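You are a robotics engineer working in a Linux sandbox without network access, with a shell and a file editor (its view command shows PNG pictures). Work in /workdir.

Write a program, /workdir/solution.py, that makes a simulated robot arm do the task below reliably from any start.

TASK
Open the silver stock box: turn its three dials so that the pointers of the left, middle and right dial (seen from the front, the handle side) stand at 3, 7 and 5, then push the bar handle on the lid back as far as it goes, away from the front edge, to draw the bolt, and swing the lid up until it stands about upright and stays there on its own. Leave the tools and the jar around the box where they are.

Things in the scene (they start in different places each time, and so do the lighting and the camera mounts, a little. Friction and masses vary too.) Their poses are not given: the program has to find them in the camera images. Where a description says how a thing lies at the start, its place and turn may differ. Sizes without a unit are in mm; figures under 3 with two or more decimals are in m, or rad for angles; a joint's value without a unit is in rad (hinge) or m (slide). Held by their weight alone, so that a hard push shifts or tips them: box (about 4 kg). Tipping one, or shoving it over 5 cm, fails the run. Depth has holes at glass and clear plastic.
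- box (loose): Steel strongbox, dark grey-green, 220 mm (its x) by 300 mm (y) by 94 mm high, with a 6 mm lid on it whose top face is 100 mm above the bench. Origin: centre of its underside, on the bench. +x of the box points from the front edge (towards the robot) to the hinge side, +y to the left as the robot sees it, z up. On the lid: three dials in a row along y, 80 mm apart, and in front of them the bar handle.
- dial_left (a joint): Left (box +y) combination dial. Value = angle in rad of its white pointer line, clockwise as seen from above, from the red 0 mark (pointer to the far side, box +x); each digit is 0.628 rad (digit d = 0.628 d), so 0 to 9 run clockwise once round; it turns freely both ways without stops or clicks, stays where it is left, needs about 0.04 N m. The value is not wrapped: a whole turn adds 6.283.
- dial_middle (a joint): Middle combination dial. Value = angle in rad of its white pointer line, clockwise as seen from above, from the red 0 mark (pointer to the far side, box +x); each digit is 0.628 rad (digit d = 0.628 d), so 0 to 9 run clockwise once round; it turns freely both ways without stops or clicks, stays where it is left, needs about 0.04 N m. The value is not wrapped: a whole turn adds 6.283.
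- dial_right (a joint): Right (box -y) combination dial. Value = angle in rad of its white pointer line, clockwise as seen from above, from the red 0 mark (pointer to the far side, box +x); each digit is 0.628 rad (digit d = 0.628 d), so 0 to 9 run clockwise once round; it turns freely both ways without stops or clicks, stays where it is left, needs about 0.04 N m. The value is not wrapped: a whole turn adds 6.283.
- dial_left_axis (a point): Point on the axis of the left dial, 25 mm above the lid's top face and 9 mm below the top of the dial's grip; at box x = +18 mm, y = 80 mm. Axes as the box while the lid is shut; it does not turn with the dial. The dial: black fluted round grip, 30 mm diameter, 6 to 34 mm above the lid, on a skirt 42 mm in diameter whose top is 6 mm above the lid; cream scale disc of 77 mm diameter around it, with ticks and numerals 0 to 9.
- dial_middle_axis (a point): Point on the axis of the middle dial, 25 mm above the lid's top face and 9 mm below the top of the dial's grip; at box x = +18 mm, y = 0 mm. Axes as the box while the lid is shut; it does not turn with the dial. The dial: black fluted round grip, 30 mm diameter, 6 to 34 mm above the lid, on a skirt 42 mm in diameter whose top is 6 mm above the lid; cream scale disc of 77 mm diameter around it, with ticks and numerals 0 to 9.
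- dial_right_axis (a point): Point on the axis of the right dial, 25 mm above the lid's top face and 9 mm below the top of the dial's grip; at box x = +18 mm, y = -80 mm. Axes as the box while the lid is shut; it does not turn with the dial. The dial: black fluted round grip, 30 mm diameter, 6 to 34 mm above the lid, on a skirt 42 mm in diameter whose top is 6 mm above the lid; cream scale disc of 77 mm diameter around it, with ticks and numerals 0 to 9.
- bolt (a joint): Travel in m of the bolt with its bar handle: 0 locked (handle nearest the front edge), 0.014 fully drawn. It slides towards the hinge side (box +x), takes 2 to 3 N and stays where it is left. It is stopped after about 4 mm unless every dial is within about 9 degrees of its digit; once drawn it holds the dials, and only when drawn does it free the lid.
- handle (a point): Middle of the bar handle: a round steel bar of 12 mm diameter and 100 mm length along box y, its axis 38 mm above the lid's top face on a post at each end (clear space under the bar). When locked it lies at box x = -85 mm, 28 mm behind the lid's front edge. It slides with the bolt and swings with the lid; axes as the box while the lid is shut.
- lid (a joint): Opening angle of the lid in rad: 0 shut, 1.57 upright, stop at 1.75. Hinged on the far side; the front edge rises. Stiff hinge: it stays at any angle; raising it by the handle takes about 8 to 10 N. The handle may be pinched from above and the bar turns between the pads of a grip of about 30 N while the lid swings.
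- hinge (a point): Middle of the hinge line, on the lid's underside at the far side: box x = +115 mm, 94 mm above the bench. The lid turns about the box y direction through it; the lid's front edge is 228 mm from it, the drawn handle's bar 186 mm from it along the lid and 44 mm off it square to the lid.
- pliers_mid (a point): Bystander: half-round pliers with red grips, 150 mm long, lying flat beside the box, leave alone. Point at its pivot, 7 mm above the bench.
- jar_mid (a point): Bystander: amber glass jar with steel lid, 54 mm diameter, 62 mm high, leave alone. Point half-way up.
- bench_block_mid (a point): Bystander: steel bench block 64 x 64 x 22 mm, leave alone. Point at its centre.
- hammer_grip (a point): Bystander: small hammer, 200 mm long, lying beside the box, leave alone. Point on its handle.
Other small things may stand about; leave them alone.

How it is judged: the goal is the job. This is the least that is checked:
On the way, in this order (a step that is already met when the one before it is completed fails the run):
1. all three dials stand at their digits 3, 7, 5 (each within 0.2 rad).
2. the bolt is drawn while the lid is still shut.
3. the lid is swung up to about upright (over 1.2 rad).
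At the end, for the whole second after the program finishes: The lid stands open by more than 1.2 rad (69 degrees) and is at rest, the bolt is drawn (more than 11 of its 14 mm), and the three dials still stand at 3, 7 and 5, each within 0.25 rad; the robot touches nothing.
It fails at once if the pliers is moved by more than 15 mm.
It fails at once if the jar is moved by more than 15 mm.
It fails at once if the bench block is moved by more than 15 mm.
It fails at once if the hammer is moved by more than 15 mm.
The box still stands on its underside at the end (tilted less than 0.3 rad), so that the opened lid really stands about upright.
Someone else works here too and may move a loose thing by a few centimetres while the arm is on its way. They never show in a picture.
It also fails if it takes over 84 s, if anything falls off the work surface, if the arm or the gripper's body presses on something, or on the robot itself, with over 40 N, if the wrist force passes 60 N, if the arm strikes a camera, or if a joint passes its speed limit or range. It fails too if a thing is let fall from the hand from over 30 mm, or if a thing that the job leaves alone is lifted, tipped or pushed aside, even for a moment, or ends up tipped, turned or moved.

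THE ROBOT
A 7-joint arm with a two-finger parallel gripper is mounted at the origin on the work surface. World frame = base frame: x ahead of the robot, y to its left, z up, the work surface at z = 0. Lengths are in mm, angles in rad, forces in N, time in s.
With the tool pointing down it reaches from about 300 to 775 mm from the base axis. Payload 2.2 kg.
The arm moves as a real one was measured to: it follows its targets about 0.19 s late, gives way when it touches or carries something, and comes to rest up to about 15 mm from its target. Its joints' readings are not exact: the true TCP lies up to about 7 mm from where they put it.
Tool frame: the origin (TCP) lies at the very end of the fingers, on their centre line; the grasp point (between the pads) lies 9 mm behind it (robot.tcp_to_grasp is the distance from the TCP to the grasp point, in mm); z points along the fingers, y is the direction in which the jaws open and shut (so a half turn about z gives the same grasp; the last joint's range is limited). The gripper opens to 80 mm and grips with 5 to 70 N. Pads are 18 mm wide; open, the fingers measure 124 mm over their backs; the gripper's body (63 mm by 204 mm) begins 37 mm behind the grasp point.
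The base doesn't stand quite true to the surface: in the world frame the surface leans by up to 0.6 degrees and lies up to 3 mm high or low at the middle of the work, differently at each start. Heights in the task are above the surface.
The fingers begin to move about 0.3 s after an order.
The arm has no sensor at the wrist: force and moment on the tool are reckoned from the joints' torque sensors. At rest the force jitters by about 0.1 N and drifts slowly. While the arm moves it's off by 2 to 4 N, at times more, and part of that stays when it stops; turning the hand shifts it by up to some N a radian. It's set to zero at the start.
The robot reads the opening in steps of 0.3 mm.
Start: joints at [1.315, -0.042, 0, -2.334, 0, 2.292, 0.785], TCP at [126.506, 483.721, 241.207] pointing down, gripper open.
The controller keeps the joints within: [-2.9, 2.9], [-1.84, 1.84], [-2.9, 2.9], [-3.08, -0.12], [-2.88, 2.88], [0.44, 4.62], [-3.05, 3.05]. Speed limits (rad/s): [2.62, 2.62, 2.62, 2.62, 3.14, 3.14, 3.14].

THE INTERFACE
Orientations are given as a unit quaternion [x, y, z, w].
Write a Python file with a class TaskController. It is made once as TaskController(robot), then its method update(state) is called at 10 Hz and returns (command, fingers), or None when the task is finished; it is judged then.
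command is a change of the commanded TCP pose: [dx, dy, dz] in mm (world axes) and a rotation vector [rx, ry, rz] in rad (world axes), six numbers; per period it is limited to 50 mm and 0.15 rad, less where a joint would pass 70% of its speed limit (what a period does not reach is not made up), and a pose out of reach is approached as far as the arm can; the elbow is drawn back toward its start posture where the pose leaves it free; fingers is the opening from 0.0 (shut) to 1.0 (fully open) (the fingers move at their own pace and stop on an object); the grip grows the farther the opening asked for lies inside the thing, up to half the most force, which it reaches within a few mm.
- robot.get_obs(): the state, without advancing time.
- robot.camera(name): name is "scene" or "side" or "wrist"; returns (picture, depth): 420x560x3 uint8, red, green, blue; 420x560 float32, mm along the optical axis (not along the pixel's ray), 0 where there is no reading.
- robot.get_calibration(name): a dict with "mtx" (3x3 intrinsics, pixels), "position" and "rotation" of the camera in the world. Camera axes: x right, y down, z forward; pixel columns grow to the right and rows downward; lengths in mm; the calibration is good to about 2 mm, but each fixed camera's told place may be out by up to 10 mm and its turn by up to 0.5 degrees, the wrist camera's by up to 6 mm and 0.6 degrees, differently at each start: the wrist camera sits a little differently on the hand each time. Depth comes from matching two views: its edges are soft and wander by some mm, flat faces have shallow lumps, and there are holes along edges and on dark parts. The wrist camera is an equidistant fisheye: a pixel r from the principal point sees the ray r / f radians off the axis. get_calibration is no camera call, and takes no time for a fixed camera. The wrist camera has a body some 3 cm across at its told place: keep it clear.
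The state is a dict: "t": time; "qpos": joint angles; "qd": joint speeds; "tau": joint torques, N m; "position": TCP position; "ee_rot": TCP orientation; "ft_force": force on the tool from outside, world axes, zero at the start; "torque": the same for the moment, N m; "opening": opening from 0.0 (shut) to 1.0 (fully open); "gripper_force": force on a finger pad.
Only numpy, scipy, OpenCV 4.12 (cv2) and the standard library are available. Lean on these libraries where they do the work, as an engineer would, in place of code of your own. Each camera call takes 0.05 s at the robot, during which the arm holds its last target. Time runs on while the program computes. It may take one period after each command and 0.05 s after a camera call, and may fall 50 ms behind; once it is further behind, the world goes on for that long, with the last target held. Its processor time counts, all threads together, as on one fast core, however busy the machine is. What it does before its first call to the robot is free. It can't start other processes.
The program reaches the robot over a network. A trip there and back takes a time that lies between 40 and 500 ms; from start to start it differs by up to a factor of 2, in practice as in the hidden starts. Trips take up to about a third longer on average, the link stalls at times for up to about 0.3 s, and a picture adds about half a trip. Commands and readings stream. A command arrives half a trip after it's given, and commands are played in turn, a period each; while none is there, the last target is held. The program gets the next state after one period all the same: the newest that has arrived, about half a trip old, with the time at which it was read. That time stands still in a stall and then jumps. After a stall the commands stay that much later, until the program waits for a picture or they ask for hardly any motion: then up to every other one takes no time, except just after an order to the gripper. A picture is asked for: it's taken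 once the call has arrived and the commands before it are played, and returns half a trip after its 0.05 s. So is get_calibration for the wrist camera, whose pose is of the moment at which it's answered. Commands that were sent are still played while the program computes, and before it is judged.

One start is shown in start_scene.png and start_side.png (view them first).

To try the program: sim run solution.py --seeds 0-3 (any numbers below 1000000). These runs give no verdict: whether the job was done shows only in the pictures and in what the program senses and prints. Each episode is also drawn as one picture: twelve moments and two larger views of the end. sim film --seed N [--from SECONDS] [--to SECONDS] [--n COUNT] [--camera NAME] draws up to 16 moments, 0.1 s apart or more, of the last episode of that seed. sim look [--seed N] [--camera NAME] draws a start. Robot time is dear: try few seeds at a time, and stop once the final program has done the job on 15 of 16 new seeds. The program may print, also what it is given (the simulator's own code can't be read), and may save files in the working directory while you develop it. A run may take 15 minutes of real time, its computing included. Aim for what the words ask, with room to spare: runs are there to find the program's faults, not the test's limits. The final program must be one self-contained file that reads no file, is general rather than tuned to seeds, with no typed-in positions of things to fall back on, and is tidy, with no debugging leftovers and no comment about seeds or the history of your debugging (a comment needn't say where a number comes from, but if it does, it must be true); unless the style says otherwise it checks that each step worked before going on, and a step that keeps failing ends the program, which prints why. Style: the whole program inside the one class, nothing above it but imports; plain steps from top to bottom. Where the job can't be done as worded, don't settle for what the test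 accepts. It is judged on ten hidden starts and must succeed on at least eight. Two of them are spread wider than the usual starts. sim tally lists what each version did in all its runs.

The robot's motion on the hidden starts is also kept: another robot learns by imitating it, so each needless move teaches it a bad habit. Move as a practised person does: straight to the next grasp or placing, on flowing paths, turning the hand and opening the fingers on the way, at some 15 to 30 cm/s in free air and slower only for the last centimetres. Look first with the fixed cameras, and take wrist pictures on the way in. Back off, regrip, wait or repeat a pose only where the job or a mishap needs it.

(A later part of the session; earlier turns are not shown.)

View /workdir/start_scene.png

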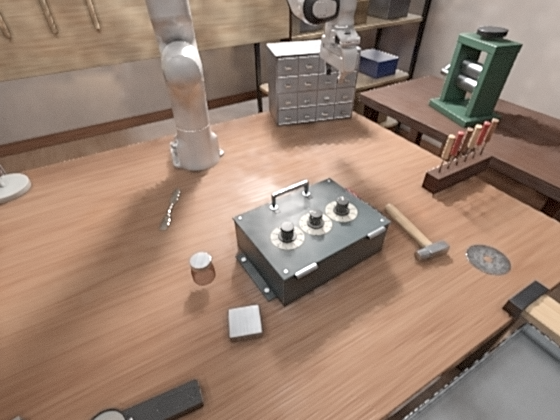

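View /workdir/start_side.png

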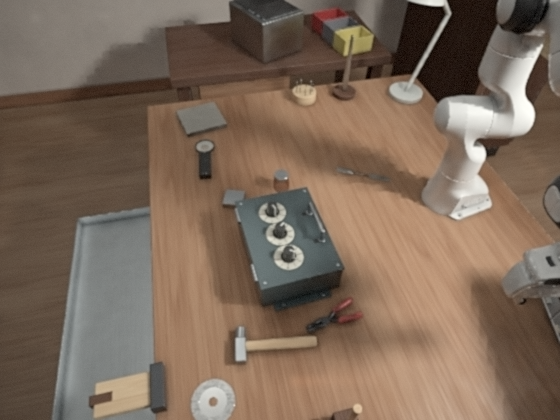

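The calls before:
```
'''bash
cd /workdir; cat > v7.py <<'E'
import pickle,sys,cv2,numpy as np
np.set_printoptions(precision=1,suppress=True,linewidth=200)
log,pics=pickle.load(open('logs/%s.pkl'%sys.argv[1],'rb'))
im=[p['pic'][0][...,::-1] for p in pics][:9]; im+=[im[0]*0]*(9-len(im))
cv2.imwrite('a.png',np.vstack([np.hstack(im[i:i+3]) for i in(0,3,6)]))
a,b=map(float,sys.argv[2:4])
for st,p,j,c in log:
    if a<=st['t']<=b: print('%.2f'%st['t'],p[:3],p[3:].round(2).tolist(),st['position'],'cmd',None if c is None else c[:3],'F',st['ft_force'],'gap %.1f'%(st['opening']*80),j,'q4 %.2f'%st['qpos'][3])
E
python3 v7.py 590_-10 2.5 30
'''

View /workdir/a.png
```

```text
2.51 [553.4  95.2 201.6] [-0.07, 0.0] [481.2 162.1 220.9] cmd [ 15.2 -20.   -4.1] F [ 3.1 -4.1 -1.3] gap 52.0 52.0 q4 -2.35
2.61 [573.3  77.1 199.7] [-0.14, 0.0] [500.9 143.9 218.9] cmd [ 17.6 -18.7  -3. ] F [ 3.8 -3.5 -0.5] gap 52.0 52.0 q4 -2.31
2.71 [592.6  59.5 197.9] [-0.2, 0.0] [520.6 125.4 216.5] cmd [ 19.3 -17.5  -1.9] F [ 3.3 -3.7 -1.5] gap 52.0 52.0 q4 -2.27
2.81 [608.4  45.1 196.4] [-0.25, 0.0] [537.7 106.  212.8] cmd [ 15.7 -14.2  -1.5] F [ 2.7 -4.5 -1.3] gap 52.0 52.0 q4 -2.22
2.92 [618.3  36.1 195.5] [-0.28, 0.0] [555.5  85.3 208.9] cmd [ 9.8 -8.9 -0.9] F [ 3.8 -3.6 -1. ] gap 52.0 52.0 q4 -2.16
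3.01 [622.4  32.3 195.1] [-0.3, 0.0] [571.7  68.6 206.6] cmd [ 4.  -3.6 -0.4] F [ 2.4 -4.5 -1.6] gap 52.0 52.0 q4 -2.10
3.11 [622.9  31.9 195. ] [-0.3, 0.0] [589.2  51.5 204.7] cmd [ 0.4 -0.3 -0.1] F [ 4.4 -4.9 -1.4] gap 52.0 52.0 q4 -2.04
3.21 [622.9  31.9 195. ] [-0.3, 0.0] [603.8  37.3 202.6] cmd [-0.1  0.1 -0. ] F [ 3.7 -6.4 -0.6] gap 52.0 52.0 q4 -1.99
3.32 [622.9  31.9 195. ] [-0.3, 0.0] [614.6  28.4 199.9] cmd [-0.   0.1 -0. ] F [ 3.  -5.8 -0.3] gap 52.0 52.0 q4 -1.95
3.41 [623.1  32.2 194.7] [-0.3, 0.0] [619.6  26.3 197.7] cmd [ 0.5  0.3 -0.2] F [ 2.2 -5.8 -0.6] gap 52.0 52.0 q4 -1.93
3.69 [624.8  34.8 192.3] [-0.3, 0.0] [622.9  31.2 195.7] cmd [ 4.6  2.5 -1.3] F [ 1.8 -5.1 -1.3] gap 52.0 52.0 q4 -1.91
3.78 [628.2  40.1 186.3] [-0.3, 0.0] [623.2  31.5 195.8] cmd [10.2  5.  -3.2] F [ 1.9 -5.4 -1.3] gap 52.0 52.0 q4 -1.91
3.89 [632.2  46.4 176.8] [-0.3, 0.0] [623.5  32.  195.8] cmd [ 4.1  6.3 -9.5] F [ 2.  -5.7 -1.2] gap 52.0 52.0 q4 -1.91
3.99 [635.6  51.7 165.1] [-0.3, 0.0] [624.4  33.8 196. ] cmd [  3.4   5.3 -11.7] F [ 1.2 -5.3 -0.5] gap 52.0 52.0 q4 -1.91
4.09 [637.3  54.3 153.2] [-0.3, 0.0] [628.1  37.3 196.1] cmd [  1.6   2.6 -11.9] F [ 2.2 -4.6 -0.2] gap 52.0 52.0 q4 -1.90
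4.18 [637.5  54.7 141.5] [-0.3, 0.0] [631.9  42.2 193.2] cmd [-10.1  -1.5 -23. ] F [ 2.7 -4.8 -0.1] gap 52.0 52.0 q4 -1.89
4.28 [637.5  54.7 132. ] [-0.3, 0.0] [635.4  48.2 185.4] cmd [-0.1 -0.  -9.5] F [ 3.7 -5.3 -0.5] gap 52.0 52.0 q4 -1.88
4.38 [637.5  54.7 126. ] [-0.3, 0.0] [637.9  53.2 173.4] cmd [-0.1 -0.  -6. ] F [ 2.4 -5.4 -0.9] gap 52.0 52.0 q4 -1.87
4.49 [637.5  54.7 123.5] [-0.3, 0.0] [636.3  55.5 155.3] cmd [-0.2 -0.  -2.4] F [ 3.7 -5.2  0.5] gap 52.0 52.0 q4 -1.87
4.58 [637.5  54.7 123.2] [-0.3, 0.0] [635.2  55.2 139.6] cmd [-0.2 -0.  -0.2] F [ 3.1 -5.4 -0.9] gap 52.0 52.0 q4 -1.87
4.69 [637.5  54.7 123.2] [-0.3, 0.0] [634.5  54.  125.6] cmd [-0.2 -0.   0.1] F [ 2.6 -5.  -1.2] gap 52.0 0.0 q4 -1.87
4.78 [637.5  54.7 123.2] [-0.3, 0.0] [634.2  53.4 119. ] cmd [-0.1  0.   0. ] F [ 2.7 -5.7 -1.6] gap 52.0 0.0 q4 -1.87
4.88 [637.5  54.7 123.2] [-0.3, 0.0] [634.1  53.1 116.8] cmd [-0.  0.  0.] F [ 2.7 -5.6 -1.3] gap 52.0 0.0 q4 -1.87
4.99 [637.5  54.7 123.2] [-0.3, 0.0] [634.4  53.  116.6] cmd [-0.  0. -0.] F [ 2.6 -5.4 -1.2] gap 52.0 0.0 q4 -1.87
5.08 [637.5  54.7 123.2] [-0.3, 0.0] [634.4  53.  116.3] cmd [-0.  0. -0.] F [ 2.6 -5.5 -1. ] gap 52.0 0.0 q4 -1.87
5.18 [637.5  54.7 123.2] [-0.3, 0.0] [634.4  53.1 116.1] cmd [-0.  0. -0.] F [ 2.2 -5.8 -0.8] gap 45.1 0.0 q4 -1.87
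5.29 [637.5  54.7 123.2] [-0.3, 0.0] [634.4  53.2 115.8] cmd [-0.  0. -0.] F [ 2.4 -5.8 -0.7] gap 34.8 0.0 q4 -1.87
5.38 [637.5  54.7 123.2] [-0.3, 0.0] [634.5  52.8 115.7] cmd [0.1 0.1 0.1] F [-0.3 -7.3  1.2] gap 29.0 0.0 q4 -1.87
5.48 [637.5  54.7 123.2] [-0.27, 0.0] [634.4  52.7 115.7] cmd [0.5 0.1 1.2] F [ 0.4 -6.1  1.2] gap 29.0 0.0 q4 -1.87
5.59 [637.5  54.7 123.2] [-0.2, 0.0] [634.4  52.7 115.7] cmd [1.2 0.3 2.8] F [ 1.  -6.1  0.9] gap 29.0 0.0 q4 -1.87
5.69 [637.5  54.7 123.2] [-0.1, 0.0] [634.4  52.7 115.7] cmd [1.  0.2 1.8] F [ 1.2 -6.4  0.5] gap 29.0 0.0 q4 -1.87
5.79 [637.5  54.7 123.2] [0.03, 0.0] [634.4  52.7 115.7] cmd [0.2 0.1 0.2] F [ 1.6 -6.7 -0.6] gap 29.0 0.0 q4 -1.87
5.88 [637.5  54.7 123.2] [0.16, 0.0] [634.4  52.6 115.7] cmd [-0.5 -0.  -0.5] F [ 2.  -6.8 -1.5] gap 29.0 0.0 q4 -1.87
5.98 [637.5  54.7 123.2] [0.29, 0.0] [634.4  52.4 115.7] cmd [-0.7 -0.  -0.7] F [ 1.5 -6.2 -1.6] gap 29.0 0.0 q4 -1.87
6.08 [637.5  54.7 123.2] [0.39, 0.0] [634.4  52.1 115.7] cmd [-0.   0.1 -0. ] F [ 1.3 -4.4 -3.6] gap 29.0 0.0 q4 -1.87
6.18 [637.5  54.7 123.2] [0.45, 0.0] [634.4  51.7 115.6] cmd [-0.   0.1 -0. ] F [ 2.4 -4.9 -2.3] gap 29.0 0.0 q4 -1.87
6.28 [637.5  54.7 123.2] [0.48, 0.0] [634.4  51.3 115.6] cmd [-0.   0.1  0. ] F [ 2.  -4.4 -2.8] gap 29.0 0.0 q4 -1.87
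6.38 [637.5  54.7 123.2] [0.49, 0.0] [634.5  51.  115.5] cmd [-0.   0.1  0. ] F [ 2.4 -4.  -1.5] gap 29.0 0.0 q4 -1.87
6.49 [637.5  54.7 123.2] [0.49, 0.0] [634.6  50.7 115.6] cmd [-0.   0.1  0. ] F [ 2.1 -3.5 -3.5] gap 29.0 0.0 q4 -1.87
6.58 [637.5  54.7 123.2] [0.49, 0.0] [634.7  50.6 115.6] cmd [-0.  0.  0.] F [ 2.7 -3.1 -6. ] gap 29.0 0.0 q4 -1.87
6.68 [637.5  54.7 123.2] [0.49, 0.0] [634.7  50.5 115.6] cmd [-0.  0.  0.] F [ 2.6 -2.5 -6. ] gap 29.0 52.0 q4 -1.87
6.96 [637.5  54.7 123.2] [0.49, 0.0] [634.7  50.4 115.6] cmd [-0.  0.  0.] F [ 2.  -2.6 -6.4] gap 29.0 52.0 q4 -1.87
7.08 [637.5  54.7 123.2] [0.49, 0.0] [634.7  50.4 115.6] cmd [-0.  0.  0.] F [ 2.  -2.6 -6.5] gap 29.0 52.0 q4 -1.87
7.17 [637.5  54.7 123.2] [0.49, 0.0] [634.7  50.4 115.6] cmd [-0.  0.  0.] F [ 2.  -2.5 -6.4] gap 29.0 52.0 q4 -1.87
7.28 [637.5  54.7 124. ] [0.49, 0.0] [634.7  50.4 115.6] cmd [-1.9 -0.2  0.1] F [ 0.8 -1.2 -2.6] gap 29.9 52.0 q4 -1.87
7.38 [637.5  54.7 130. ] [0.49, 0.0] [636.3  52.1 117.3] cmd [-7.7 -0.7  3.1] F [ 1.9 -1.6 -0.8] gap 37.6 52.0 q4 -1.87
7.47 [637.3  54.1 141. ] [0.49, 0.0] [637.4  53.7 119. ] cmd [-0.7 -0.6 10.6] F [ 3.  -2.2 -1.5] gap 47.1 52.0 q4 -1.87
7.58 [635.9  49.2 152.1] [0.49, 0.0] [637.6  54.1 119.7] cmd [-1.5 -4.9 11.1] F [ 3.2 -1.6 -1.3] gap 51.4 52.0 q4 -1.87
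7.67 [632.6  38.3 158.1] [0.49, 0.0] [636.2  54.  119.9] cmd [ -3.3 -10.9   6. ] F [ 3.2 -1.2 -1.9] gap 52.0 52.0 q4 -1.87
7.78 [627.9  23.1 158.9] [0.49, 0.0] [634.4  53.7 123.2] cmd [  5.5 -14.3   4.7] F [ 3.8 -0.4 -2.5] gap 52.0 52.0 q4 -1.87
7.88 [623.1   7.1 158.6] [0.49, 0.0] [633.6  52.9 131.4] cmd [ -4.8 -15.9  -0.3] F [ 3.5 -0.8 -0.8] gap 52.0 52.0 q4 -1.87
7.97 [618.5  -8.1 156.5] [0.49, 0.0] [634.   48.6 141.1] cmd [ -4.6 -15.3  -2.2] F [ 2.  -1.2 -0.9] gap 52.0 52.0 q4 -1.87
8.07 [615.2 -19.  151.6] [0.49, 0.0] [636.2  37.9 150.8] cmd [ -3.3 -10.9  -4.9] F [ 3.3 -0.3  0.1] gap 52.0 52.0 q4 -1.87
8.17 [613.7 -23.9 144.6] [0.49, 0.0] [635.1  21.6 156.3] cmd [ -2.9  -4.9 -12.1] F [ 2.7 -1.3 -0. ] gap 52.0 52.0 q4 -1.88
8.27 [613.5 -24.4 137.1] [0.49, 0.0] [631.3   3.3 156.8] cmd [-0.2 -0.6 -7.5] F [ 1.8 -2.1  0.3] gap 52.0 52.0 q4 -1.90
8.38 [613.5 -24.4 130.1] [0.49, 0.0] [626.3 -14.  153.1] cmd [-0.1  0.  -6.9] F [ 1.9 -3.3  0.2] gap 52.0 52.0 q4 -1.92
8.47 [613.5 -24.4 125.2] [0.49, 0.0] [620.9 -24.1 146.4] cmd [-0.1  0.  -4.8] F [ 3.1 -3.  -0.5] gap 52.0 52.0 q4 -1.94
8.57 [613.5 -24.4 123.1] [0.49, 0.0] [616.4 -27.6 139.3] cmd [-0.1  0.  -2.1] F [ 2.4 -2.1 -0.7] gap 52.0 52.0 q4 -1.96
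8.68 [613.5 -24.4 122.8] [0.49, 0.0] [614.1 -27.4 132.6] cmd [-0.1  0.  -0.2] F [ 2.2 -1.9 -0.6] gap 52.0 52.0 q4 -1.97
8.78 [613.5 -24.4 122.8] [0.49, 0.0] [613.1 -27.3 126.6] cmd [-0.1  0.   0. ] F [ 3.  -1.7 -1. ] gap 52.0 0.0 q4 -1.97
8.87 [613.5 -24.4 122.8] [0.49, 0.0] [612.9 -27.2 122.5] cmd [-0.  0.  0.] F [ 2.6 -1.2 -0.7] gap 52.0 0.0 q4 -1.97
8.97 [613.5 -24.4 122.8] [0.49, 0.0] [612.7 -27.2 120. ] cmd [-0.  0.  0.] F [ 2.3 -2.2 -0.5] gap 52.0 0.0 q4 -1.97
9.07 [613.5 -24.4 122.8] [0.49, 0.0] [612.7 -27.2 119.5] cmd [-0.  0.  0.] F [ 1.9 -2.4 -0.2] gap 52.0 0.0 q4 -1.97
9.17 [613.5 -24.4 122.8] [0.49, 0.0] [612.8 -27.2 119.6] cmd [-0.  0.  0.] F [ 1.9 -2.3 -0.2] gap 52.0 0.0 q4 -1.97
9.27 [613.5 -24.4 122.8] [0.49, 0.0] [612.8 -27.2 119.6] cmd [-0. -0.  0.] F [ 1.8 -2.3 -0.1] gap 45.1 0.0 q4 -1.97
9.38 [613.5 -24.4 122.8] [0.49, 0.0] [612.8 -27.2 119.6] cmd [-0.  0.  0.] F [ 1.9 -2.3 -0.1] gap 34.8 0.0 q4 -1.97
9.45 [613.5 -24.4 122.8] [0.48, 0.0] [612.4 -25.1 119.4] cmd [ 0. -0.  0.] F [-1.6 -6.9  2.9] gap 29.0 0.0 q4 -1.97
9.57 [613.5 -24.4 122.8] [0.46, 0.0] [612.4 -25.3 119.4] cmd [ 0.1 -0.   0.3] F [-1.2 -2.4  2.5] gap 29.0 0.0 q4 -1.97
9.68 [613.5 -24.4 122.8] [0.39, 0.0] [612.4 -25.3 119.4] cmd [ 0.3 -0.   0.8] F [-1.2 -2.8  2.6] gap 29.0 0.0 q4 -1.97
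9.78 [613.5 -24.4 122.8] [0.29, 0.0] [612.4 -25.2 119.4] cmd [ 0.5 -0.   1.3] F [-1.2 -3.   2.6] gap 29.0 0.0 q4 -1.97
9.87 [613.5 -24.4 122.8] [0.16, 0.0] [612.4 -25.3 119.4] cmd [ 0.6 -0.1  1.4] F [-1.  -2.6  2.6] gap 29.0 0.0 q4 -1.97
9.97 [613.5 -24.4 122.8] [0.03, 0.0] [612.4 -25.3 119.4] cmd [ 0.4 -0.   1. ] F [-1.  -3.   3.4] gap 29.0 0.0 q4 -1.97
10.07 [613.5 -24.4 122.8] [-0.09, 0.0] [612.4 -25.2 119.4] cmd [0.2 0.  0.6] F [-0.5 -1.5  2.3] gap 29.0 0.0 q4 -1.97
10.18 [613.5 -24.4 122.8] [-0.22, 0.0] [612.5 -25.2 119.5] cmd [0.1 0.  0.6] F [ 0.6 -1.9  1.3] gap 29.0 0.0 q4 -1.97
10.26 [613.5 -24.4 122.8] [-0.35, 0.0] [612.5 -25.1 119.6] cmd [-0.1  0.1  0.4] F [-0.4 -3.3 -0.9] gap 29.0 0.0 q4 -1.97
10.37 [613.5 -24.4 122.8] [-0.45, 0.0] [612.5 -25.  119.7] cmd [-0.4  0.1 -0.1] F [ 0.1 -3.5 -1.6] gap 29.0 0.0 q4 -1.97
10.47 [613.5 -24.4 122.8] [-0.52, 0.0] [612.5 -24.9 119.7] cmd [0.  0.1 0. ] F [ 2.1 -2.1 -3.3] gap 29.0 0.0 q4 -1.97
10.57 [613.5 -24.4 122.8] [-0.54, 0.0] [612.5 -24.8 119.7] cmd [0.  0.1 0. ] F [ 2.  -4.2 -2.8] gap 29.0 0.0 q4 -1.97
10.67 [613.5 -24.4 122.8] [-0.55, 0.0] [612.5 -24.7 119.8] cmd [0.  0.1 0. ] F [ 3.4 -5.6 -2.3] gap 29.0 0.0 q4 -1.97
10.78 [613.5 -24.4 122.8] [-0.55, 0.0] [612.5 -24.6 119.8] cmd [0. 0. 0.] F [ 1.3 -5.4 -2.2] gap 29.0 0.0 q4 -1.97
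10.88 [613.5 -24.4 122.8] [-0.55, 0.0] [612.5 -24.6 119.8] cmd [0. 0. 0.] F [ 1.3 -5.2 -2.1] gap 29.0 0.0 q4 -1.97
10.97 [613.5 -24.4 122.8] [-0.55, 0.0] [612.5 -24.6 119.8] cmd [ 0.  0. -0.] F [ 2.3 -5.  -3.4] gap 29.0 52.0 q4 -1.97
11.27 [613.5 -24.4 122.8] [-0.55, 0.0] [612.5 -24.6 119.8] cmd [-0. -0.  0.] F [ 1.6 -5.6 -4.2] gap 29.0 52.0 q4 -1.97
11.37 [613.5 -24.4 122.8] [-0.55, 0.0] [612.5 -24.6 119.8] cmd [-0. -0. -0.] F [ 1.5 -5.6 -4.2] gap 29.0 52.0 q4 -1.97
11.46 [613.5 -24.4 122.8] [-0.55, 0.0] [612.5 -24.6 119.8] cmd [-0. -0. -0.] F [ 1.6 -5.8 -4.3] gap 29.0 52.0 q4 -1.97
11.55 [613.5 -24.4 123.6] [-0.55, 0.0] [612.5 -24.5 119.8] cmd [1.7 0.1 5.7] F [ 1.7 -5.8 -4.3] gap 29.3 52.0 q4 -1.97
11.67 [613.5 -24.4 129.6] [-0.55, 0.0] [613.5 -24.8 120.6] cmd [-0. -0.  6.] F [ 1.9 -6.4 -1.3] gap 37.6 52.0 q4 -1.97
11.76 [613.3 -25.2 140.7] [-0.55, 0.0] [614.5 -24.9 121.5] cmd [-1.  -0.7 10.5] F [ 2.2 -6.8 -1. ] gap 46.2 52.0 q4 -1.97
11.87 [611.3 -31.1 151.8] [-0.55, 0.0] [616.3 -24.9 123. ] cmd [-13.2  -6.1   1.3] F [ 2.5 -6.4 -2.3] gap 51.4 52.0 q4 -1.97
11.96 [606.9 -44.3 157.7] [-0.55, 0.0] [618.2 -24.7 125.6] cmd [ -4.4 -13.2   5.9] F [ 4.2 -6.2 -2.2] gap 52.0 52.0 q4 -1.96
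12.07 [600.8 -62.5 158.5] [-0.55, 0.0] [618.7 -24.7 131.4] cmd [  3.2 -19.1   4.5] F [ 4.2 -6.6 -2.1] gap 52.0 52.0 q4 -1.96
12.16 [594.7 -80.7 158.3] [-0.55, 0.0] [615.8 -26.5 137.3] cmd [ -5.3 -18.3  -0. ] F [ 3.4 -5.5 -1.4] gap 52.0 52.0 q4 -1.96
12.26 [590.3 -93.9 156.1] [-0.55, 0.0] [612.8 -33.5 143.7] cmd [ -4.4 -13.1  -2.2] F [ 1.3 -4.1 -1.1] gap 52.0 52.0 q4 -1.96
12.36 [588.3 -99.8 151.2] [-0.55, 0.0] [610.9 -46.8 149.8] cmd [-3.4 -5.9 -9.8] F [ 2.3 -4.6  0.6] gap 52.0 52.0 q4 -1.97
12.47 [ 588.1 -100.5  144.1] [-0.55, 0.0] [606.7 -66.8 154.2] cmd [-0.2 -0.7 -7.1] F [ 3.5 -5.9 -0.4] gap 52.0 52.0 q4 -1.98
12.57 [ 588.1 -100.5  136.5] [-0.55, 0.0] [601.4 -85.5 154.9] cmd [-0.   0.1 -7.6] F [ 3.3 -6.4  0.2] gap 52.0 52.0 q4 -1.99
12.66 [ 588.1 -100.5  129.4] [-0.55, 0.0] [596.2 -98.  151.7] cmd [-0.1  0.  -7.1] F [ 3.4 -7.6 -0.8] gap 52.0 52.0 q4 -2.01
12.77 [ 588.1 -100.5  124.5] [-0.55, 0.0] [ 590.7 -104.4  145.7] cmd [-0.1  0.  -4.8] F [ 3.1 -5.9 -0.4] gap 52.0 52.0 q4 -2.02
12.86 [ 588.1 -100.5  122.4] [-0.55, 0.0] [ 588.4 -104.1  140.1] cmd [-0.1  0.  -2.1] F [ 3.3 -7.   0.1] gap 52.0 52.0 q4 -2.03
12.97 [ 588.1 -100.5  122.1] [-0.55, 0.0] [ 587.5 -101.2  132.9] cmd [-0.1  0.  -0.2] F [ 3.2 -7.5  0.2] gap 52.0 52.0 q4 -2.04
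13.06 [ 588.1 -100.5  122.1] [-0.55, 0.0] [587.4 -99.3 126.8] cmd [-0.1  0.   0. ] F [ 4.  -6.7 -0.1] gap 52.0 0.0 q4 -2.04
13.17 [ 588.1 -100.5  122.1] [-0.55, 0.0] [587.3 -98.5 121.4] cmd [-0.1  0.   0. ] F [ 2.7 -6.3 -0.3] gap 52.0 0.0 q4 -2.04
13.26 [ 588.1 -100.5  122.1] [-0.55, 0.0] [587.1 -98.7 119. ] cmd [-0.  0.  0.] F [ 2.6 -7.1 -1. ] gap 52.0 0.0 q4 -2.04
13.36 [ 588.1 -100.5  122.1] [-0.55, 0.0] [587.  -99.1 118.4] cmd [-0.  0.  0.] F [ 2.  -7.4 -0.2] gap 52.0 0.0 q4 -2.04
13.46 [ 588.1 -100.5  122.1] [-0.55, 0.0] [587.  -99.5 118.3] cmd [ 0.  0. -0.] F [ 1.6 -7.  -0.3] gap 52.0 0.0 q4 -2.04
13.56 [ 588.1 -100.5  122.1] [-0.55, 0.0] [587.  -99.6 118.3] cmd [ 0.  0. -0.] F [ 1.6 -6.9 -0.4] gap 45.1 0.0 q4 -2.04
13.66 [ 588.1 -100.5  122.1] [-0.55, 0.0] [587.  -99.6 118.2] cmd [ 0.  0. -0.] F [ 1.7 -7.2 -0.5] gap 35.6 0.0 q4 -2.04
13.77 [ 588.1 -100.5  122.1] [-0.54, 0.0] [ 586.8 -100.2  118.2] cmd [0.  0.  0.1] F [ 0.  -7.9  2. ] gap 29.0 0.0 q4 -2.04
13.87 [ 588.1 -100.5  122.1] [-0.52, 0.0] [ 586.8 -100.3  118.1] cmd [ 0.2 -0.   0.5] F [ 0.2 -6.4  2.7] gap 29.0 0.0 q4 -2.04
13.96 [ 588.1 -100.5  122.1] [-0.45, 0.0] [ 586.8 -100.3  118.1] cmd [ 0.5 -0.   1.1] F [ 0.  -6.4  2.8] gap 29.0 0.0 q4 -2.04
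14.07 [ 588.1 -100.5  122.1] [-0.35, 0.0] [ 586.7 -100.3  118.1] cmd [ 0.8 -0.   1.7] F [ 0.2 -6.4  2.4] gap 29.0 0.0 q4 -2.04
14.16 [ 588.1 -100.5  122.1] [-0.23, 0.0] [ 586.7 -100.3  118.1] cmd [ 0.9 -0.1  2. ] F [ 0.6 -6.8  2.1] gap 29.0 0.0 q4 -2.04
14.27 [ 588.1 -100.5  122.1] [-0.1, 0.0] [ 586.7 -100.4  118.2] cmd [ 0.6 -0.   1.2] F [ 0.2 -6.8  1.4] gap 29.0 0.0 q4 -2.04
14.36 [ 588.1 -100.5  122.1] [0.03, 0.0] [ 586.7 -100.5  118.2] cmd [ 0.2 -0.   0.2] F [ 0.9 -6.6  0.5] gap 29.0 0.0 q4 -2.04
14.47 [ 588.1 -100.5  122.1] [0.15, 0.0] [ 586.6 -100.7  118.2] cmd [0.2 0.  0.2] F [ 1.3 -6.9 -0.1] gap 29.0 0.0 q4 -2.04
14.57 [ 588.1 -100.5  122.1] [0.28, 0.0] [ 586.6 -101.   118.2] cmd [0.1 0.  0.2] F [ 0.2 -6.5 -1.1] gap 29.0 0.0 q4 -2.04
14.67 [ 588.1 -100.5  122.1] [0.41, 0.0] [ 586.5 -101.2  118.2] cmd [-0.2  0.1 -0.5] F [ 2.7 -4.3 -3.4] gap 29.0 0.0 q4 -2.04
14.76 [ 588.1 -100.5  122.1] [0.54, 0.0] [ 586.5 -101.5  118.2] cmd [-0.4  0.1 -1. ] F [ 3.5 -5.  -6.7] gap 29.0 0.0 q4 -2.04
14.86 [ 588.1 -100.5  122.1] [0.66, 0.0] [ 586.5 -101.7  118.2] cmd [-0.7  0.2 -1.6] F [ 3.7 -4.9 -5.5] gap 29.0 0.0 q4 -2.04
14.96 [ 588.1 -100.5  122.1] [0.79, 0.0] [ 586.6 -102.   118.1] cmd [-0.6  0.1 -1. ] F [ 4.  -3.5 -5.7] gap 29.0 0.0 q4 -2.04
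15.07 [ 588.1 -100.5  122.1] [0.89, 0.0] [ 586.6 -102.2  118.1] cmd [-0.2  0.   0. ] F [ 3.8 -4.3 -4.5] gap 29.0 0.0 q4 -2.04
15.17 [ 588.1 -100.5  122.1] [0.95, 0.0] [ 586.7 -102.4  118. ] cmd [-0.2  0.   0. ] F [ 3.  -4.1 -4.4] gap 29.0 0.0 q4 -2.04
15.27 [ 588.1 -100.5  122.1] [0.98, 0.0] [ 586.8 -102.6  118. ] cmd [-0.1  0.   0. ] F [ 4.1 -3.4 -4.2] gap 29.0 0.0 q4 -2.04
15.37 [ 588.1 -100.5  122.1] [0.98, 0.0] [ 586.9 -102.8  117.9] cmd [-0.  0.  0.] F [ 4.1 -3.1 -5.3] gap 29.0 0.0 q4 -2.04
15.47 [ 588.1 -100.5  122.1] [0.98, 0.0] [ 587.1 -102.9  117.9] cmd [0. 0. 0.] F [ 2.9 -2.3 -5.2] gap 29.0 0.0 q4 -2.04
15.56 [ 588.1 -100.5  122.1] [0.98, 0.0] [ 587.1 -103.   117.9] cmd [0. 0. 0.] F [ 3.3 -3.3 -5.1] gap 29.0 0.0 q4 -2.04
15.66 [ 588.1 -100.5  122.1] [0.99, 0.0] [ 587.2 -103.   117.9] cmd [-0. -0.  0.] F [ 4.9 -2.7 -5.5] gap 29.0 0.0 q4 -2.04
15.95 [ 588.1 -100.5  122.1] [1.02, 0.0] [ 587.2 -103.   117.9] cmd [-0.1 -0.   0.1] F [ 4.3 -1.9 -5.3] gap 29.0 0.0 q4 -2.04
16.06 [ 588.1 -100.5  122.1] [1.05, 0.0] [ 587.2 -103.   117.9] cmd [-0.1 -0.   0.1] F [ 4.3 -1.9 -5.4] gap 29.0 0.0 q4 -2.04
16.15 [ 588.1 -100.5  122.1] [1.06, 0.0] [ 587.2 -103.   117.9] cmd [-0. -0.  0.] F [ 4.1 -1.8 -5.5] gap 29.0 0.0 q4 -2.04
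16.25 [ 588.1 -100.5  122.1] [1.06, 0.0] [ 587.3 -103.   117.9] cmd [ 0. -0. -0.] F [ 3.9 -2.  -4.4] gap 29.0 0.0 q4 -2.04
16.36 [ 588.1 -100.5  122.1] [1.06, 0.0] [ 587.3 -103.1  117.9] cmd [-0.  0. -0.] F [ 2.6 -1.9 -4.3] gap 29.0 0.0 q4 -2.04
16.40 [ 588.1 -100.5  122.1] [1.06, 0.0] [ 587.3 -103.1  117.9] cmd [-0. -0. -0.] F [ 2.5 -1.8 -4.6] gap 29.0 52.0 q4 -2.04
16.74 [ 588.1 -100.5  122.1] [1.06, 0.0] [ 587.4 -103.1  117.8] cmd [-0. -0. -0.] F [-0.3 -0.3 -0.6] gap 29.0 52.0 q4 -2.04
16.84 [ 588.1 -100.5  122.1] [1.06, 0.0] [ 587.4 -103.1  117.8] cmd [-0. -0. -0.] F [-0.7 -0.  -0. ] gap 29.0 52.0 q4 -2.04
16.93 [ 588.1 -100.5  122.1] [1.06, 0.0] [ 587.4 -103.2  117.8] cmd [-0. -0. -0.] F [-0.8 -0.2  0.3] gap 29.0 52.0 q4 -2.04
17.04 [ 588.1 -100.5  123.3] [1.06, 0.0] [ 587.4 -103.1  117.8] cmd [-1.3 -0.2  4.8] F [-0.4  0.6 -0.7] gap 29.9 52.0 q4 -2.04
17.14 [ 588.1 -100.5  132.2] [1.06, 0.0] [ 587.7 -102.2  117.8] cmd [-0.8 -0.   8.9] F [ 0.5  0.7 -0.6] gap 37.6 52.0 q4 -2.04
17.24 [ 587.8 -100.   148.8] [1.07, 0.0] [ 587.9 -101.3  117.8] cmd [-3.5  1.3 13.9] F [ 0.2  0.3 -1.1] gap 47.1 52.0 q4 -2.04
17.34 [585.2 -95.5 165.5] [1.09, 0.0] [ 588.5 -101.1  118.5] cmd [-6.6  5.4 13.2] F [ 0.4 -0.2 -1.8] gap 51.4 52.0 q4 -2.04
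17.44 [579.  -84.9 174.4] [1.13, 0.0] [ 589.4 -101.5  121.9] cmd [-6.1 10.6  8.9] F [ 0.2 -1.6 -2.1] gap 52.0 52.0 q4 -2.04
17.54 [569.5 -68.6 175.6] [1.16, 0.0] [ 588.7 -101.6  129.8] cmd [ 0.6 15.3  5.1] F [ 0.  -1.4 -3.4] gap 52.0 52.0 q4 -2.04
17.64 [558.4 -49.4 175.6] [1.19, 0.0] [ 586.7 -100.   142.2] cmd [-11.1  19.1  -0.1] F [-0.3 -1.4 -3.4] gap 52.0 52.0 q4 -2.04
17.74 [547.3 -30.3 175.6] [1.22, 0.0] [585.7 -94.9 156.3] cmd [-11.1  19.1  -0.1] F [-1.6  0.1 -0.3] gap 52.0 52.0 q4 -2.04
17.83 [537.8 -14.  175.6] [1.23, 0.0] [584.4 -84.9 166.6] cmd [-9.5 16.3 -0. ] F [0.6 0.  0.1] gap 52.0 52.0 q4 -2.06
17.94 [531.6  -3.3 175.6] [1.23, 0.0] [577.6 -65.9 172.5] cmd [-6.2 10.6 -0. ] F [ 1.5 -0.6  0.7] gap 52.0 52.0 q4 -2.09
18.04 [529.    1.1 175.6] [1.23, 0.0] [568.  -44.9 173. ] cmd [-2.7  4.4 -0. ] F [2.2 0.7 0.6] gap 52.0 52.0 q4 -2.14
18.13 [528.7   1.6 175.6] [1.23, 0.0] [558.  -26.7 171.8] cmd [-0.4  0.5 -0. ] F [ 0.5  1.4 -1.4] gap 52.0 52.0 q4 -2.18
18.23 [528.7   1.6 175.6] [1.23, 0.0] [548.  -11.1 170.8] cmd [-0.1 -0.  -0. ] F [-1.8 -0.1 -1.1] gap 52.0 52.0 q4 -2.22
18.33 [528.7   1.6 175.6] [1.23, 0.0] [540.7  -1.8 170.9] cmd [-0. -0. -0.] F [-0.  -0.9 -1.4] gap 52.0 52.0 q4 -2.24
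18.44 [528.1   1.8 175.3] [1.23, 0.0] [536.3   1.7 171.8] cmd [-0.6  0.1 -0.3] F [-0.4 -0.9  0. ] gap 52.0 44.0 q4 -2.26
18.72 [524.    2.9 172.9] [1.23, 0.0] [534.3  -0.5 172.9] cmd [-4.1  1.1 -2.4] F [-0.5 -0.4 -0.4] gap 52.0 44.0 q4 -2.27
18.81 [518.    4.4 167.3] [1.23, 0.0] [534.3  -0.9 172.8] cmd [-6.   1.5 -5.6] F [-0.3 -0.  -0.6] gap 52.0 44.0 q4 -2.27
18.92 [513.9   5.5 159.1] [1.22, 0.0] [534.   -0.8 172.5] cmd [ -5.4   1.2 -12.5] F [ 0.3 -0.5 -0.3] gap 52.0 44.0 q4 -2.27
19.00 [513.3   5.6 149.9] [1.22, 0.0] [533.1  -0.3 171.4] cmd [-0.6  0.1 -9.2] F [ 0.3 -0.9 -0.4] gap 52.0 44.0 q4 -2.27
19.12 [513.3   5.6 141.6] [1.22, 0.0] [529.3   1.1 167.3] cmd [-0.1 -0.  -8.2] F [0.8 0.5 0.6] gap 45.4 44.0 q4 -2.29
19.21 [513.3   5.6 136.1] [1.22, 0.0] [524.1   2.4 161.1] cmd [-0.1 -0.  -5.5] F [ 0.3  1.4 -0.6] gap 44.2 44.0 q4 -2.31
19.31 [513.3   5.6 133.7] [1.22, 0.0] [518.2   3.4 153.6] cmd [-0.1 -0.  -2.3] F [-1.5  0.7 -1.5] gap 43.9 44.0 q4 -2.33
19.42 [513.3   5.6 133.4] [1.22, 0.0] [514.3   3.9 145.7] cmd [-0.1 -0.  -0.2] F [-0.8  0.2 -1.4] gap 43.9 44.0 q4 -2.35
19.52 [513.3   5.6 133.4] [1.22, 0.0] [512.8   4.  139. ] cmd [-0.1  0.   0.1] F [ 0.4  0.8 -0.4] gap 43.9 0.0 q4 -2.35
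19.62 [513.3   5.6 133.4] [1.22, 0.0] [512.5   3.7 134.1] cmd [-0.1  0.   0. ] F [ 1.3  1.6 -0.1] gap 43.9 0.0 q4 -2.35
19.72 [513.3   5.6 133.4] [1.22, 0.0] [512.4   3.5 131.3] cmd [-0. -0.  0.] F [0.3 1.2 0.6] gap 43.9 0.0 q4 -2.35
19.82 [513.3   5.6 133.4] [1.22, 0.0] [512.3   3.4 130.5] cmd [-0. -0.  0.] F [0.3 1.1 0.7] gap 43.9 0.0 q4 -2.35
19.91 [513.3   5.6 133.4] [1.22, 0.0] [512.3   3.4 130.5] cmd [-0. -0. -0.] F [0.4 1.2 0.9] gap 43.9 0.0 q4 -2.35
20.01 [513.3   5.6 133.4] [1.22, 0.0] [512.4   3.4 130.5] cmd [-0. -0. -0.] F [0.3 1.3 0.8] gap 37.0 0.0 q4 -2.35
20.12 [513.3   5.6 133.4] [1.22, 0.0] [512.4   3.4 130.5] cmd [-0. -0. -0.] F [0.3 1.5 0.9] gap 26.7 0.0 q4 -2.35
20.22 [513.3   5.6 133.4] [1.22, 0.0] [512.4   3.3 130.5] cmd [-0. -0. -0.] F [0.3 1.4 0.9] gap 16.9 0.0 q4 -2.35
20.32 [513.5   5.6 133.4] [1.22, 0.0] [513.7   3.  130.5] cmd [ 2.4 -0.1  1.7] F [-0.2 -0.4  1.4] gap 10.9 0.0 q4 -2.35
20.41 [515.4   4.9 133.4] [1.22, 0.0] [513.6   3.  130.5] cmd [ 9.2 -0.9  6.5] F [-0.6  0.5  3.3] gap 10.9 0.0 q4 -2.35
20.52 [519.4   3.7 133.4] [1.22, 0.0] [513.6   3.  130.5] cmd [-2.4 -1.6 -2.5] F [-0.4  0.4  3.4] gap 10.9 0.0 q4 -2.35
20.62 [524.3   2.1 133.5] [1.22, 0.0] [513.8   3.  130.6] cmd [ 4.6 -1.6 -0.1] F [-1.7  0.4  1.2] gap 10.9 0.0 q4 -2.35
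20.72 [528.3   0.8 133.5] [1.22, 0.0] [514.1   2.9 130.8] cmd [ 4.  -1.3  0. ] F [-1.5  0.9 -2.8] gap 10.9 0.0 q4 -2.35
20.81 [530.2   0.2 133.6] [1.22, 0.0] [514.4   2.8 130.8] cmd [ 1.9 -0.6  0. ] F [-2.1  1.2 -2.1] gap 10.9 0.0 q4 -2.35
20.92 [530.4   0.1 133.6] [1.22, 0.0] [516.    2.2 130.8] cmd [ 0.2 -0.1  0. ] F [-2.9  1.1 -3.5] gap 10.9 0.0 q4 -2.34
21.01 [530.4   0.1 133.6] [1.22, 0.0] [518.8   1.3 130.8] cmd [-0. -0.  0.] F [-2.7  1.5 -2.8] gap 10.9 0.0 q4 -2.33
21.12 [530.4   0.1 133.6] [1.22, 0.0] [522.4   0.1 130.8] cmd [-0. -0.  0.] F [-2.7  0.8 -2.4] gap 10.9 0.0 q4 -2.32
21.22 [530.5   0.1 133.7] [1.22, 0.0] [524.8  -0.7 130.8] cmd [ 0.3 -0.   0.8] F [-2.4  1.  -1.3] gap 10.9 0.0 q4 -2.31
21.49 [530.7   0.  134.9] [1.22, 0.0] [526.4  -1.2 130.8] cmd [ 1.6 -0.2  4.7] F [-2.9  1.5 -1.4] gap 10.9 0.0 q4 -2.30
21.59 [531.5  -0.2 137.9] [1.22, 0.0] [526.5  -1.2 130.8] cmd [ 0.7 -0.2  3. ] F [-2.8  1.5 -1.6] gap 10.9 0.0 q4 -2.30
21.70 [532.9  -0.6 143.2] [1.22, 0.0] [526.5  -1.3 130.8] cmd [ 1.4 -0.4  5.3] F [-2.8  1.6 -3.3] gap 10.9 0.0 q4 -2.30
21.80 [535.1  -1.3 150.7] [1.22, 0.0] [526.6  -1.3 130.9] cmd [ 2.3 -0.7  7.5] F [-2.4  1.8 -5.3] gap 10.9 0.0 q4 -2.30
21.90 [538.4  -2.2 159.9] [1.22, 0.0] [526.6  -1.3 131. ] cmd [ 3.2 -1.   9.2] F [-1.9  1.8 -7.7] gap 10.9 0.0 q4 -2.30
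22.00 [542.5  -3.5 169.8] [1.22, 0.0] [526.8  -1.4 131.7] cmd [ 4.1 -1.2 10. ] F [-3.2  2.  -8.1] gap 10.9 0.0 q4 -2.30
22.09 [547.2  -4.9 179.6] [1.22, 0.01] [527.6  -1.7 133.5] cmd [ 4.7 -1.4  9.9] F [-5.2  1.9 -7.9] gap 10.9 0.0 q4 -2.29
22.15 [552.4  -6.5 189.1] [1.22, 0.01] [527.9  -1.9 135.2] cmd [ 5.2 -1.6  9.5] F [-6.   1.9 -8.4] gap 10.9 0.0 q4 -2.28
22.15 [558.1  -8.3 198.3] [1.22, 0.01] [527.9  -1.9 135.2] cmd [ 5.8 -1.8  9.2] F [-6.   1.9 -8.4] gap 10.9 0.0 q4 -2.28
22.39 [564.4 -10.2 207. ] [1.22, 0.01] [532.1  -3.5 150.7] cmd [ 6.  -1.9  9. ] F [-6.9  2.5 -9.5] gap 10.9 0.0 q4 -2.24
22.49 [571.1 -12.3 215.4] [1.22, 0.02] [535.1  -4.5 157.8] cmd [ 5.2 -2.   4.2] F [-6.7  1.8 -8.8] gap 10.9 0.0 q4 -2.23
22.60 [578.3 -14.5 223.4] [1.22, 0.02] [537.8  -5.4 163.9] cmd [ 7.1 -2.2  8. ] F [-7.7  1.4 -9.2] gap 10.9 0.0 q4 -2.22
22.70 [585.9 -16.9 230.9] [1.22, 0.03] [541.4  -6.5 171.1] cmd [ 7.5 -2.4  7.6] F [ -6.8   1.1 -10.8] gap 10.9 0.0 q4 -2.20
22.80 [593.9 -19.4 237.9] [1.22, 0.03] [546.7  -8.2 179.9] cmd [ 7.9 -2.5  7.1] F [-6.2  3.1 -9.2] gap 10.9 0.0 q4 -2.17
22.90 [602.3 -22.  244.4] [1.22, 0.04] [552.1 -10.  189.3] cmd [ 8.3 -2.6  6.6] F [-5.9  2.8 -8.9] gap 10.9 0.0 q4 -2.14
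22.99 [611.  -24.7 250.4] [1.22, 0.05] [557.2 -11.8 198. ] cmd [ 8.6 -2.7  6. ] F [-5.2 -0.2 -9. ] gap 10.9 0.0 q4 -2.11
23.10 [620.1 -27.5 255.8] [1.22, 0.05] [564.  -14.1 208.1] cmd [ 8.9 -2.8  5.5] F [-5.7  0.1 -8.5] gap 10.9 0.0 q4 -2.08
23.19 [629.4 -30.4 260.6] [1.22, 0.06] [569.9 -16.1 216. ] cmd [ 9.2 -2.9  4.9] F [-8.3  2.3 -9.7] gap 10.9 0.0 q4 -2.04
23.30 [639.  -33.4 264.9] [1.22, 0.07] [577.2 -18.6 224.7] cmd [ 9.5 -3.   4.3] F [-7.5  2.1 -7.7] gap 10.9 0.0 q4 -2.00
23.40 [648.8 -36.5 268.6] [1.22, 0.08] [584.4 -21.1 232.3] cmd [ 9.7 -3.   3.7] F [-8.1  1.2 -7.2] gap 10.9 0.0 q4 -1.96
23.49 [658.7 -39.6 271.6] [1.22, 0.09] [591.4 -23.5 239. ] cmd [ 9.9 -3.1  3.1] F [-8.3  2.  -6.1] gap 10.9 0.0 q4 -1.91
23.59 [668.9 -42.8 274.1] [1.22, 0.1] [599.5 -26.2 245.9] cmd [10.  -3.2  2.5] F [-7.1 -0.5 -6.5] gap 10.9 0.0 q4 -1.87
23.69 [679.1 -46.  275.9] [1.22, 0.11] [608.4 -29.  251.9] cmd [10.1 -3.2  1.8] F [-9.3 -0.2 -5.5] gap 10.9 0.0 q4 -1.81
23.79 [689.5 -49.2 277.1] [1.22, 0.12] [617.9 -31.7 256.9] cmd [10.2 -3.2  1.2] F [-8.2  1.3 -5.5] gap 10.9 0.0 q4 -1.76
23.89 [699.7 -52.4 277.6] [1.22, 0.13] [627.5 -34.3 261.2] cmd [10.1 -3.2  0.5] F [-7.6  1.  -7.2] gap 10.9 0.0 q4 -1.70
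24.00 [709.  -55.3 277.5] [1.22, 0.14] [638.2 -37.3 265.2] cmd [ 9.1 -2.9 -0. ] F [-7.8  1.2 -7.4] gap 10.9 0.0 q4 -1.63
24.06 [716.4 -57.6 277.1] [1.22, 0.15] [644.1 -38.8 267.2] cmd [ 7.3 -2.3 -0.4] F [-7.   1.2 -8. ] gap 10.9 0.0 q4 -1.59
24.06 [721.6 -59.2 276.6] [1.22, 0.15] [644.1 -38.8 267.2] cmd [ 5.2 -1.6 -0.5] F [-7.   1.2 -8. ] gap 10.9 0.0 q4 -1.59
24.06 [724.5 -60.1 276.3] [1.22, 0.16] [644.1 -38.8 267.2] cmd [ 2.9 -0.9 -0.3] F [-7.   1.2 -8. ] gap 10.9 0.0 q4 -1.59
24.39 [725.6 -60.5 276.1] [1.22, 0.16] [677.4 -48.2 275.8] cmd [ 0.6 -0.3 -0.1] F [-8.3  1.4 -0.2] gap 10.9 0.0 q4 -1.33
24.49 [725.7 -60.5 276.1] [1.22, 0.16] [685.8 -50.6 277.4] cmd [-0. -0. -0.] F [-9.8  2.7 -0.2] gap 10.9 0.0 q4 -1.26
24.58 [725.7 -60.5 276.1] [1.22, 0.16] [692.2 -52.4 278.4] cmd [-0.1  0.   0. ] F [-8.4  3.6 -0. ] gap 10.9 0.0 q4 -1.20
24.69 [725.7 -60.5 276.1] [1.22, 0.16] [698.9 -54.2 279.6] cmd [-0.2  0.  -0. ] F [-9.9  3.6  1. ] gap 10.9 0.0 q4 -1.13
24.80 [725.7 -60.5 276.1] [1.22, 0.16] [704.3 -55.7 280.6] cmd [-0.1  0.  -0. ] F [-9.8  3.6  2. ] gap 10.9 0.0 q4 -1.07
24.90 [725.7 -60.5 276.1] [1.22, 0.16] [707.8 -56.7 281.4] cmd [-0.1  0.  -0. ] F [-9.6  2.   1.7] gap 10.9 26.0 q4 -1.03
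25.00 [725.7 -60.5 276.1] [1.22, 0.16] [709.7 -57.3 281.8] cmd [-0.  0. -0.] F [-8.4  1.4  0.5] gap 10.9 26.0 q4 -1.02
25.10 [725.7 -60.5 276.1] [1.22, 0.16] [710.9 -57.7 282. ] cmd [-0.  0. -0.] F [-8.9  1.6  1.3] gap 10.9 26.0 q4 -1.01
25.19 [725.7 -60.5 276.1] [1.22, 0.16] [711.2 -57.7 282. ] cmd [-0.  0. -0.] F [-8.8  1.7  1.1] gap 10.9 26.0 q4 -1.01
25.29 [725.7 -60.5 276.5] [1.22, 0.16] [711.3 -57.8 282. ] cmd [-0.   0.   2.5] F [-8.9  1.6  1.2] gap 10.9 26.0 q4 -1.01
25.39 [725.7 -60.5 279.8] [1.22, 0.15] [711.6 -57.9 282.5] cmd [ 5.3 -0.4 -2.4] F [-0.5  0.2 -0.9] gap 13.2 26.0 q4 -1.00
25.50 [725.7 -60.5 287.7] [1.22, 0.13] [714.3 -58.7 282.8] cmd [ 0.  -0.   7.9] F [-0.8  0.4  0.1] gap 22.4 26.0 q4 -0.99
25.60 [725.7 -60.5 299.4] [1.22, 0.1] [716.2 -59.4 281.8] cmd [ 0.  -0.  11.8] F [-0.3 -0.2 -0.2] gap 25.6 26.0 q4 -0.98
25.70 [725.7 -60.5 312.8] [1.22, 0.06] [718.4 -59.8 281.4] cmd [-0.  -0.  13.4] F [-6.6 -0.1  1.5] gap 25.8 26.0 q4 -0.98
25.80 [725.7 -60.5 324.5] [1.22, 0.03] [720.4 -60.3 281.9] cmd [-0.  -0.  11.8] F [-7.  -0.5  0.6] gap 26.1 26.0 q4 -0.98
25.88 [725.7 -60.5 332.4] [1.22, 0.01] [723.5 -61.2 282.8] cmd [-0.  -0.   7.9] F [-6.6 -0.8 -3.3] gap 26.1 26.0 q4 -0.99
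25.99 [725.7 -60.5 335.7] [1.22, 0.0] [727.9 -61.7 286. ] cmd [-0.1  0.   3.4] F [-5.4  0.7 -2.7] gap 26.1 26.0 q4 -1.01
26.09 [725.7 -60.5 336.1] [1.22, -0.0] [731.8 -61.4 294.7] cmd [-0.1  0.   0.5] F [-0.2 -0.6 -2.2] gap 26.1 26.0 q4 -1.03
26.19 [725.7 -60.5 336.1] [1.22, -0.0] [736.7 -61.1 310.8] cmd [-0.   0.   0.1] F [-0.7 -0.3 -0.7] gap 26.1 26.0 q4 -1.05
26.29 [725.7 -60.5 336.1] [1.22, -0.0] [737.  -60.5 326.3] cmd [-0.   0.   0.1] F [-0.7  0.3 -1.3] gap 26.1 26.0 q4 -1.07
26.39 [725.7 -60.5 336.1] [1.22, -0.0] [735.1 -60.  336. ] cmd [-0.  0.  0.] F [-1.3 -0.4  0. ] gap 26.1 26.0 q4 -1.09
26.50 [725.7 -60.5 336.1] [1.22, -0.0] [733.2 -59.7 339.2] cmd None F [-1.6 -0.8  0.1] gap 26.1 26.0 q4 -1.10
```

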